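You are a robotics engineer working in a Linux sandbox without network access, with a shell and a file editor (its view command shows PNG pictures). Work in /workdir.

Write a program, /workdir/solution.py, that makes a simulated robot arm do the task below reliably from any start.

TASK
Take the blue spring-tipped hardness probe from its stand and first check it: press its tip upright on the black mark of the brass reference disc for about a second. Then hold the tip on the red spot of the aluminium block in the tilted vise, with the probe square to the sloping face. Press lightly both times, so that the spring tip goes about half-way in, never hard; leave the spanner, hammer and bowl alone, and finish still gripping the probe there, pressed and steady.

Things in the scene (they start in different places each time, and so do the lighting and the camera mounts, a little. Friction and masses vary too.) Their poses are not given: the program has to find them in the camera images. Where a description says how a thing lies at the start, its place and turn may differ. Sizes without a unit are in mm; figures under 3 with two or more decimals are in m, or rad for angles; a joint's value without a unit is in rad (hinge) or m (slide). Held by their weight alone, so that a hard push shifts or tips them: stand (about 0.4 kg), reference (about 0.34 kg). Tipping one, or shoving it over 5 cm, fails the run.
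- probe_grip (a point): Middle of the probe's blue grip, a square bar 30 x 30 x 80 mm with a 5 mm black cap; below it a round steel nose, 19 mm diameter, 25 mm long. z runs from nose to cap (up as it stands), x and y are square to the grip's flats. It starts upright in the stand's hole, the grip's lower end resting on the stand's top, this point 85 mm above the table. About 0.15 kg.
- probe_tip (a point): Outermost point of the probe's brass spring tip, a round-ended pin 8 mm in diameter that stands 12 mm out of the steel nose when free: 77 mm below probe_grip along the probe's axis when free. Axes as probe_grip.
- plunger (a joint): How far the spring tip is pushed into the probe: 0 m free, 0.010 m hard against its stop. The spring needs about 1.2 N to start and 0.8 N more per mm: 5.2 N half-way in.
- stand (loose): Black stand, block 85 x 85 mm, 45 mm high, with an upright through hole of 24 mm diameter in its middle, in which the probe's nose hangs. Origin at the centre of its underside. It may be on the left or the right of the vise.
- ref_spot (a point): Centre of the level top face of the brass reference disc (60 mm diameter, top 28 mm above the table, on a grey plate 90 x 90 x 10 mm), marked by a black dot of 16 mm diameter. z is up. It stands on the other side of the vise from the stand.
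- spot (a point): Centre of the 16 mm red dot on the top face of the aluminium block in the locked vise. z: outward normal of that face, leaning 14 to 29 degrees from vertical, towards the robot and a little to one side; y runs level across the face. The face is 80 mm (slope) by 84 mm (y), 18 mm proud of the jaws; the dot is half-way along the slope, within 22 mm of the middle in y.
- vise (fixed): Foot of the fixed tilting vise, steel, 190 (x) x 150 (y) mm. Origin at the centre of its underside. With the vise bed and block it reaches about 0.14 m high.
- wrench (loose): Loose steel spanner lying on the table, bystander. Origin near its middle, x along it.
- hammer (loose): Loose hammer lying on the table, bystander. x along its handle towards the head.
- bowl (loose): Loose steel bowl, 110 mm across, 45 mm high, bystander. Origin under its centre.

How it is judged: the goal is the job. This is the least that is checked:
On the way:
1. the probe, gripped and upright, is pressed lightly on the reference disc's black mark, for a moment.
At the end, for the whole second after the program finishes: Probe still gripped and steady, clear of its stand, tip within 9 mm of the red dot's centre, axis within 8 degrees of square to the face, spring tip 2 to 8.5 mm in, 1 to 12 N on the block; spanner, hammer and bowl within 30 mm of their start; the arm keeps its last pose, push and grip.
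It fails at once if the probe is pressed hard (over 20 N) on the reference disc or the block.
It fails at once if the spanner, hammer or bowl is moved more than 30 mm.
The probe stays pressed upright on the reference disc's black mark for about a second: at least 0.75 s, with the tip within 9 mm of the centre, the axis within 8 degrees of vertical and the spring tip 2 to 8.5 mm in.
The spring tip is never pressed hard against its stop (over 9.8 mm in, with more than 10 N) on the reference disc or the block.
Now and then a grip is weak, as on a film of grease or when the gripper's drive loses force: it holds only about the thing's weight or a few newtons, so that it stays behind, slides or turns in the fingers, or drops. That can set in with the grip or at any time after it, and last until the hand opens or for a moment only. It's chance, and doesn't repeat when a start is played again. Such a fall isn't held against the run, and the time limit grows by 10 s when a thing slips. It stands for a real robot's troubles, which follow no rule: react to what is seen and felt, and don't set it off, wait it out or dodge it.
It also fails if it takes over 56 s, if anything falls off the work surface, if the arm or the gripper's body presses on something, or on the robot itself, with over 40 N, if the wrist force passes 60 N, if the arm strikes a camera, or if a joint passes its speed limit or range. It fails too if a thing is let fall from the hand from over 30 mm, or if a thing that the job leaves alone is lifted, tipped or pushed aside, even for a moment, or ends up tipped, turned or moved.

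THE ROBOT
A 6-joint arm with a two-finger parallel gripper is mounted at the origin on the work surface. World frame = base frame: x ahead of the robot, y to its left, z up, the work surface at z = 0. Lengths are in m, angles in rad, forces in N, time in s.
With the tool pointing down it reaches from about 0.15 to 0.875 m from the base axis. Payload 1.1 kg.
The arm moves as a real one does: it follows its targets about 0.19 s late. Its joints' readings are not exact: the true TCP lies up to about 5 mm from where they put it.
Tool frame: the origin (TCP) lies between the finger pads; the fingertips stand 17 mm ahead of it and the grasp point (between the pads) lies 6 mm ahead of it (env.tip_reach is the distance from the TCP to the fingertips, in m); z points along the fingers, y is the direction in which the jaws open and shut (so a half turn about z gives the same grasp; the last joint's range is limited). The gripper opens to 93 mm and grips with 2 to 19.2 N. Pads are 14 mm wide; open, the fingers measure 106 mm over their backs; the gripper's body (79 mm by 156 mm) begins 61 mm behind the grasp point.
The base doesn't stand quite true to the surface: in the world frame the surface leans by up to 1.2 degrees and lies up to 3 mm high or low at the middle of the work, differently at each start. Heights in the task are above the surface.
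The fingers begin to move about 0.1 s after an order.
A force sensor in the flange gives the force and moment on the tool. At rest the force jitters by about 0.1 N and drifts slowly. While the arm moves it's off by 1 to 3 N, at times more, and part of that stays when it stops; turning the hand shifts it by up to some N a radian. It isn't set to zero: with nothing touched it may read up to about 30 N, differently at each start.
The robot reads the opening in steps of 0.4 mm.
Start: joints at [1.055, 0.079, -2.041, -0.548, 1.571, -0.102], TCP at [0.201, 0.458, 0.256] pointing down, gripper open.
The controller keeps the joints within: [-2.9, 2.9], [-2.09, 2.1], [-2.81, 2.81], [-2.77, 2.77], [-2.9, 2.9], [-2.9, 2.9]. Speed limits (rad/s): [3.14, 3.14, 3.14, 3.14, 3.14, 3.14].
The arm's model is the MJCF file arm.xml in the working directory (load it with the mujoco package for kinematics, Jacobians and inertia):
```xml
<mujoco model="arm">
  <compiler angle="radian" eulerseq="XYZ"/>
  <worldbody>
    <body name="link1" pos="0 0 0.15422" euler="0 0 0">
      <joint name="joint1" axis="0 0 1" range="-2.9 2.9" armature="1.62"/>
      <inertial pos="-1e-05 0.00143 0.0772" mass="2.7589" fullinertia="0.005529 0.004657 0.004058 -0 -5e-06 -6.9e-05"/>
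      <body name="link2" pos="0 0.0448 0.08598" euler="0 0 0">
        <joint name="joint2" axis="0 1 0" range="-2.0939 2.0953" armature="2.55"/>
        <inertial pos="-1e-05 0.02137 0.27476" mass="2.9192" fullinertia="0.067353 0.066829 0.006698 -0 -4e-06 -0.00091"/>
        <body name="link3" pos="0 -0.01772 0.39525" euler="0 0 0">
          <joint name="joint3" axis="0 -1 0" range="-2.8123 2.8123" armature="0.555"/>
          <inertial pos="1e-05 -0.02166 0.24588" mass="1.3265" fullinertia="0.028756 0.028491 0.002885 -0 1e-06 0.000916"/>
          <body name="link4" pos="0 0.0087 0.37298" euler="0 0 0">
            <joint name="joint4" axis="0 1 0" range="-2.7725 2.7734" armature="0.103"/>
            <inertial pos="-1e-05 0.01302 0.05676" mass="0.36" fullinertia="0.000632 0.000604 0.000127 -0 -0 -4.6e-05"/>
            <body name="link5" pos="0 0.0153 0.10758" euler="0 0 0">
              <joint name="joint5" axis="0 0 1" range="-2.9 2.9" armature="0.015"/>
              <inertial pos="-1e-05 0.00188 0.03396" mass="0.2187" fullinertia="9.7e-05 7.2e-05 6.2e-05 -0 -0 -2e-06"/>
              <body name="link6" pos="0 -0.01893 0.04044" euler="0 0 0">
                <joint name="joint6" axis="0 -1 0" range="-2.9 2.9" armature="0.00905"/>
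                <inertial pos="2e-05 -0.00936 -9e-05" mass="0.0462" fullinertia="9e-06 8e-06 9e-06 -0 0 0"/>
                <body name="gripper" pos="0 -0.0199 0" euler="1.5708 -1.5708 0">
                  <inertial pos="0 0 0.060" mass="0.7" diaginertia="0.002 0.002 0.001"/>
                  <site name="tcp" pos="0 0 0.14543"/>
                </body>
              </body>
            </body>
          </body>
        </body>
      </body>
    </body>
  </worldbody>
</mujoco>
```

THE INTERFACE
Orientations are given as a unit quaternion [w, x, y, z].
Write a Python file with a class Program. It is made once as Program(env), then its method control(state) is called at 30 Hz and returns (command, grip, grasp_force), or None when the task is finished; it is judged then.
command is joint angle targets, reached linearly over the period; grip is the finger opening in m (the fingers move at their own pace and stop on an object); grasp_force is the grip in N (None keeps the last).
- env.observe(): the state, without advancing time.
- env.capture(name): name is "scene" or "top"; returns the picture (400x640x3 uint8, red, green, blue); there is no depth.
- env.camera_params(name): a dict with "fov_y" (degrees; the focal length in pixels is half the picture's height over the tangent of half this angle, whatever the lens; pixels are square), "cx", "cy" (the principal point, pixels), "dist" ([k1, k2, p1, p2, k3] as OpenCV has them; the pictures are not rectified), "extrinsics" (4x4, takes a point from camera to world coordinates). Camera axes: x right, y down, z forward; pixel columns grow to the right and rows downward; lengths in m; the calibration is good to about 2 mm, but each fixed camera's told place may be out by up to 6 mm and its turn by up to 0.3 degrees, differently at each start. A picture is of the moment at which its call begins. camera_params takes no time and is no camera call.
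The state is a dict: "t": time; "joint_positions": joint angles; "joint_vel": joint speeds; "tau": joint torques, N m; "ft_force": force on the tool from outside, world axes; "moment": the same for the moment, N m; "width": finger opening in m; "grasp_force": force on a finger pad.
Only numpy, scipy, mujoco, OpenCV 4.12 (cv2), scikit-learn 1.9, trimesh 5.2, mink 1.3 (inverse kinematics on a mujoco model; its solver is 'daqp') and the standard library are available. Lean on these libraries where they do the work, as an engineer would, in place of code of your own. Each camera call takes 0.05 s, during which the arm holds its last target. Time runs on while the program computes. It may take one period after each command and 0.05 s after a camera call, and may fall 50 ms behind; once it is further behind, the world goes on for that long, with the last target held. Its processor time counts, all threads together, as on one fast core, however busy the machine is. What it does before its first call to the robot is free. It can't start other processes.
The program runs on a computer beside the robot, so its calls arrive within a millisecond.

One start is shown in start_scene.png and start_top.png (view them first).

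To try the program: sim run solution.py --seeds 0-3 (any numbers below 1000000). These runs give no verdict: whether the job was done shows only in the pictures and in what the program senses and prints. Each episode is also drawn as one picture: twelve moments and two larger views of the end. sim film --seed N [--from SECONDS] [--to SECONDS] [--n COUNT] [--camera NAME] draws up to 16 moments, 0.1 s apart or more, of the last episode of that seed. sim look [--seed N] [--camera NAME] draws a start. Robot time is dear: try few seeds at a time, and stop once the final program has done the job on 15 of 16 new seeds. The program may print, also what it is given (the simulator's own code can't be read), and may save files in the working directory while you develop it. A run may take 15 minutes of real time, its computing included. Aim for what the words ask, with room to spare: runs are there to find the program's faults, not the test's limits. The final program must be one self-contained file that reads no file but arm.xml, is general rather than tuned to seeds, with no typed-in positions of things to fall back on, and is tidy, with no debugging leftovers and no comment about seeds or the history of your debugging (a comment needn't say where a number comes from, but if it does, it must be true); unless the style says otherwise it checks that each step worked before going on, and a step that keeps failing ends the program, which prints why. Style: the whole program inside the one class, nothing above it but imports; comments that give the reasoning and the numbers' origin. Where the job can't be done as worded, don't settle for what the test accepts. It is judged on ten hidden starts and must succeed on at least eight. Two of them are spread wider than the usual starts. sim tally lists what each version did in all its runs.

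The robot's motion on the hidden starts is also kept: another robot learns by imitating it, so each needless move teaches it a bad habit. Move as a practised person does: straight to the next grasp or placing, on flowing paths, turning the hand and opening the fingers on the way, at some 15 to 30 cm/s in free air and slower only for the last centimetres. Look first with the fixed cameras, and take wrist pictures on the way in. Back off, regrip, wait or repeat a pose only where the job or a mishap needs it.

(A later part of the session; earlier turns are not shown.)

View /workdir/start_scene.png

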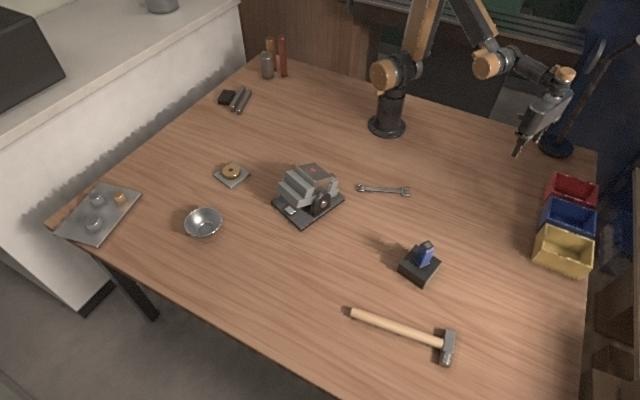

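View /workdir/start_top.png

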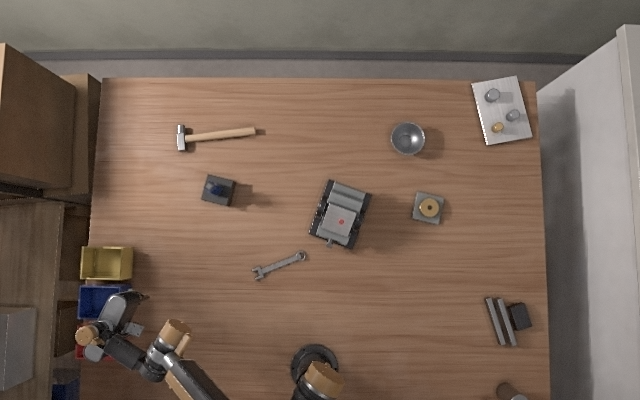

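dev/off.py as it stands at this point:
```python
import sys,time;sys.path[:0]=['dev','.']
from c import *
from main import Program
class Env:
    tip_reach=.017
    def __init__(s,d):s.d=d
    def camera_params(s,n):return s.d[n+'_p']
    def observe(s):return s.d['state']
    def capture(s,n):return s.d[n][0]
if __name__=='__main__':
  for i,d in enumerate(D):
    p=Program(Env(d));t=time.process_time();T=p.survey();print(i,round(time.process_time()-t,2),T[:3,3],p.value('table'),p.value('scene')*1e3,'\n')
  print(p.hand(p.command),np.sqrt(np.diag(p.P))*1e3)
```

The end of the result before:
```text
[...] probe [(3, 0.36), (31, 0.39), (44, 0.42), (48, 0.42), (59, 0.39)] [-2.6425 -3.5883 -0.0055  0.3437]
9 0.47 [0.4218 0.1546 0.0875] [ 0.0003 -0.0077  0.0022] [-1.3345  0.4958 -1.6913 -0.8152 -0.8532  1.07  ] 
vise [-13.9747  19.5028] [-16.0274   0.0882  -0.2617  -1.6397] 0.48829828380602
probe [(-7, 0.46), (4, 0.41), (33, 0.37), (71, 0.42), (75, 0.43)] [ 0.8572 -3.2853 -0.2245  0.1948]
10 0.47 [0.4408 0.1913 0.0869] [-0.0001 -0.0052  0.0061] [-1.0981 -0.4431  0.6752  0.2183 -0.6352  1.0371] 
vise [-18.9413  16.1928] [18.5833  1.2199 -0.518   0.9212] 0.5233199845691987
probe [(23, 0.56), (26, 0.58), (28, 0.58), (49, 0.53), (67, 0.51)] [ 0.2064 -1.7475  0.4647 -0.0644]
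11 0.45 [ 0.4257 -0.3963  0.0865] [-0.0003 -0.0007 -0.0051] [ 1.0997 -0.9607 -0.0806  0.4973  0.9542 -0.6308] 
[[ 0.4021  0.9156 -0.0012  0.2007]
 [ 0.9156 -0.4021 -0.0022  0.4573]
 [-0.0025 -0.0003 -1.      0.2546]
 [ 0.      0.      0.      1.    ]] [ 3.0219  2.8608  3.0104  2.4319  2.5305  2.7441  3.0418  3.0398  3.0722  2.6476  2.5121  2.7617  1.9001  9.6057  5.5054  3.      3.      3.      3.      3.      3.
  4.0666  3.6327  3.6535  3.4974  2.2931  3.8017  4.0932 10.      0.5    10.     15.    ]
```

```bash
cd /workdir; cat > dev/held.py <<'E'
import sys;sys.path[:0]=['dev','.']
from off import *
def overlay(p,n,im,T,block=(),r=24,k=5):
    c=p.project(n,p.apply(T,[0,0,-.02]));o=crop(cv2.copyMakeBorder((255*(im/255.)**.75).astype(np.uint8),60,60,60,60,0),c+60,r,k,cv2.INTER_CUBIC).copy()
    S=p.probe_solids(T)
    P=np.vstack([p.apply(T,p.box_edges(b,.005)[:,0]) for _,b in S[::2]]);P=P[~p.hidden(p.camera(n)[:3,3],P,S+list(block))]
    for u in p.project(n,np.vstack([P,p.apply(T,[0,0,-.072])])):cv2.circle(o,tuple(np.round((u-np.round(c)+r+.5)*k-.5).astype(int)),1,(255,255,0),-1)
    return o
if __name__=='__main__':
  rows=[]
  for f in '9135576 1111876 7145778'.split():
    r=pickle.load(open(f'data/r_{f}.pkl','rb'));d={n+'_p':r['lens'][n] for n in r['lens']};d['state']=r['log'][0][0]
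    d['scene']=[r['pics'][0][3]];d['top']=[r['pics'][1][3]];p=Program(Env(d));p.survey();row=[]
    for tag,n,st,im,x,g in r['pics'][2:]:
        d[n]=[im];d['state']=p.state=st;p.grasp=g;q=st['joint_positions']
        if n=='top' and tag in('above','disc1','spot1'):p.look_at_hand()
        if n=='scene' and tag=='closed':p.fuse(lambda x:(p.held(q,x)[:3,3]-p.standing(0,x))@p.hand(q)[:3,:3],[.0012,.02,.0006]);print('jaw err',(p.held(q)[:3,3]-p.standing(0))*1e3)
        if n=='scene' and tag[-1] in '012':
            if tag[-1]=='1' and len(sys.argv)>1:
                x0,P0=p.x.copy(),p.P.copy()
                for e in([0,0,.01,0],[0,0,-.022,0],[0,0,0,.15],[0,0,.015,-.45]):
                    p.x[p.at['seat']]+=e;print('      ',e,end='');p.look_at_probe();a=p.apply(p.held(q),[0,0,-.077]);p.x,p.P=x0.copy(),P0.copy();print('         tip err',1e3*(a-p.apply(p.held(q),[0,0,-.077])))
            print(tag,end=' ');t=time.process_time();p.look_at_probe();row.append(overlay(p,n,im,p.held(q),p.hand_solids(q),k=6))
            if tag[-1]=='2':print('  miss',1e3*p.tip_from(p.over(tag[:4],np.eye(4),0))[:3,3],time.process_time()-t)
    rows.append(np.hstack(row))
  cv2.imwrite('/tmp/a.png',np.vstack(rows)[...,::-1])
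E
OMP_NUM_THREADS=1 python dev/held.py 1 | grep -v "seen to have"
```

View /tmp/a.png

```text
vise [-19.0719  23.8338] [18.4552  0.8129 -0.3609 -0.631 ] 0.45869049430268
probe [(18, 0.42), (33, 0.46), (36, 0.5), (43, 0.48), (48, 0.48)] [0.5241 1.0782 0.1417 0.1326]
hand [1.3 1.7] 0.43
jaw err [-0.102   0.0203  0.0048]
disc0 held [-0.47 -2.92] 5.0 0.54 [4.3 0.  1.  0.1]
       [0, 0, 0.01, 0]held [ 0.15 -1.22] -2.1 0.54 [ 1.3  0.1  1.8 88.3]
         tip err [-1.7164 -1.2209 -8.876 ]
       [0, 0, -0.022, 0]held [-1.2   6.04] -0.6 0.55 [  1.3   0.1 -30.2  88.3]
         tip err [-0.3934 -0.3698 -2.8215]
       [0, 0, 0, 0.15]held [-0.37  0.5 ] -7.7 0.54 [  1.3   0.1  -8.2 238.3]
         tip err [ 0.6479  0.5382 -2.8195]
       [0, 0, 0.015, -0.45]held [ 1.43 -0.46] 24.4 0.55 [   1.3    0.1    6.8 -361.7]
         tip err [-1.3203 -1.2152 -3.6   ]
disc1 held [-0.27  1.07] -1.5 0.53 [ 1.3  0.1 -8.2 88.3]
hand [ 0.85 -0.85] 0.34
disc2 held [0.09 0.84] -4.8 0.55 [ 3.1  0.  -9.4 78.8]
  miss [5.5565 1.3875 5.5213] 0.03780316099999981
spot0 held [-0.82  2.61] -3.8 0.61 [ 3.9  0.1 -9.6 51.4]
       [0, 0, 0.01, 0]held [ 1.41 -3.16] 0.7 0.6 [  4.7   0.    7.9 -15. ]
         tip err [0.5787 0.9266 0.822 ]
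       [0, 0, -0.022, 0]held [-2.49  5.55] -3.8 0.59 [  4.7   0.  -24.1 -15. ]
         tip err [-5.4044 -3.4636  2.3573]
       [0, 0, 0, 0.15]held [-0.38  0.4 ] -4.6 0.6 [  4.7   0.   -2.1 135. ]
         tip err [6.2627 6.1624 1.5975]
       [0, 0, 0.015, -0.45]held [ 3.18 -2.06] 26.8 0.61 [   4.7    0.    12.9 -465. ]
         tip err [1.1769 1.4332 0.7623]
spot1 held [ 0.   -0.17] 0.2 0.6 [  4.7   0.   -2.1 -15. ]
hand [-0.45  0.3 ] 0.46
spot2 held [ 0.39 -0.56] -2.0 0.58 [  4.4   0.1  -1.9 -13. ]
  miss [-0.3515 -2.0876 -3.5143] 0.045176596000000124
vise [18.1892 19.3135] [-4.2631 -0.9378 -0.4168 -0.6234] 0.550745830260539
probe [(14, 0.4), (32, 0.46), (35, 0.45), (40, 0.48), (52, 0.43)] [-0.1986 -1.1488  0.0027 -0.5002]
hand [0.85 1.6 ] 0.39
jaw err [-0.4208  0.4291  0.0008]
disc0 held [-0.31 -3.87] 3.6 0.69 [ 3.3  0.  -0.   0.1]
       [0, 0, 0.01, 0]held [ 0.35 -1.32] -3.5 0.69 [-0.6  0.  -0.6 64.1]
         tip err [-2.7291 -1.9524 -8.8088]
       [0, 0, -0.022, 0]held [-2.38  5.55] -1.4 0.69 [ -0.6   0.  -32.6  64.1]
         tip err [-1.4569 -1.3021 -0.0216]
       [0, 0, 0, 0.15]held [-0.18  0.28] -10.1 0.69 [ -0.6   0.  -10.6 214.1]
         tip err [-1.6188 -1.3712 -1.4866]
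       [0, 0, 0.015, -0.45]held [1.71 0.36] 22.0 0.69 [  -0.6    0.     4.4 -385.9]
         tip err [-3.9484 -3.2598 -7.5829]
disc1 held [-0.48  0.8 ] -3.6 0.68 [ -0.6   0.  -10.6  64.1]
hand [-0.45  0.15] 0.33
disc2 held [-0.3   0.75] -1.8 0.69 [-1.1  0.1 -8.4 36.3]
  miss [-0.9822 -1.6749  1.311 ] 0.03313793500000006
spot0 held [ 0.13 -0.44] 21.0 0.71 [-0.9  0.1 -7.9 27.9]
       [0, 0, 0.01, 0]held [-0.12 -0.1 ] 1.6 0.58 [ -0.7   0.1   0.5 394.1]
         tip err [ 6.1693  3.8107 -6.7651]
       [0, 0, -0.022, 0]held [0.62 8.93] -9.6 0.68 [ -0.7   0.1 -31.5 394.1]
         tip err [-7.2953 -6.8724 -7.1831]
       [0, 0, 0, 0.15]held [0.14 0.45] -3.6 0.7 [ -0.7   0.1  -9.5 544.1]
         tip err [4.705  4.7769 5.3094]
       [0, 0, 0.015, -0.45]held [ 0.47 -1.8 ] 1.8 0.64 [ -0.7   0.1   5.5 -55.9]
         tip err [-22.7745 -22.2836 -31.558 ]
spot1 held [ 0.18 -0.76] -7.7 0.72 [ -0.7   0.1  -9.5 394.1]
hand [-0.15  0.  ] 0.38
spot2 held [0.11 0.27] -3.0 0.66 [  0.    0.1 -11.6 258.8]
  miss [11.0187  9.106   8.5735] 0.036377402999999475
vise [-16.4629  21.7778] [ 9.595   0.4324  0.0548 -1.3798] 0.5605055798615444
probe [(0, 0.52), (4, 0.51), (30, 0.47), (64, 0.48), (88, 0.51)] [ 1.4385  4.5772  0.9091 -0.1293]
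hand [0.45 2.15] 0.33
jaw err [-4.8915 -0.0294  0.0194]
disc0 held [-0.3  -0.75] -1.4 0.65 [0.9 0.  1.7 0. ]
       [0, 0, 0.01, 0]held [ 0.32 -1.54] 0.2 0.63 [ 0.5 -0.  11.1 -3.7]
         tip err [-0.8682  0.2065 -9.6136]
       [0, 0, -0.022, 0]held [-3.17  5.42] 1.4 0.66 [  0.5  -0.  -20.9  -3.7]
         tip err [-0.0463  0.6311 -3.822 ]
       [0, 0, 0, 0.15]held [1.02 0.54] -19.6 0.67 [  0.5  -0.    1.1 146.3]
         tip err [  0.0873 -11.2358   1.7546]
       [0, 0, 0.015, -0.45]held [ 5.26 -0.17] 24.3 0.62 [   0.5   -0.    16.1 -453.7]
         tip err [ 0.0014 -1.7434 -3.7453]
disc1 held [-0.55  0.43] 0.2 0.63 [ 0.5 -0.   1.1 -3.7]
hand [ 1.15 -2.85] 0.32
disc2 held [ 0.17 -0.58] -0.8 0.7 [ 1.8 -0.1 -1.9 -3.2]
  miss [-0.3288 -1.6624 -0.9564] 0.03225466499999996
spot0 held [ 0.38 -1.97] 1.3 0.75 [ 1.8 -0.1 -2.2 -4.7]
       [0, 0, 0.01, 0]held [ 1.01 -3.52] -0.9 0.74 [ 1.2 -0.1  2.  17.7]
         tip err [-0.3379 -1.2258  1.0095]
       [0, 0, -0.022, 0]held [-2.14  6.69] 0.3 0.74 [  1.2  -0.1 -30.   17.7]
         tip err [-0.4442  0.2422  1.1942]
       [0, 0, 0, 0.15]held [-0.12 -0.36] -8.6 0.74 [  1.2  -0.1  -8.  167.7]
         tip err [-0.3504 -0.1064  0.9719]
       [0, 0, 0.015, -0.45]held [ 4.02 -3.43] 25.1 0.74 [   1.2   -0.1    7.  -432.3]
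         tip err [-0.341  -0.9775  1.0121]
spot1 held [ 0.11 -0.37] -0.8 0.73 [ 1.2 -0.1 -8.  17.7]
hand [0.  0.3] 0.4
spot2 held [ 0.04 -0.19] -1.0 0.71 [ 1.2 -0.1 -8.3 10.6]
  miss [-2.9361 -1.2959  4.2614] 0.03566414700000031
```

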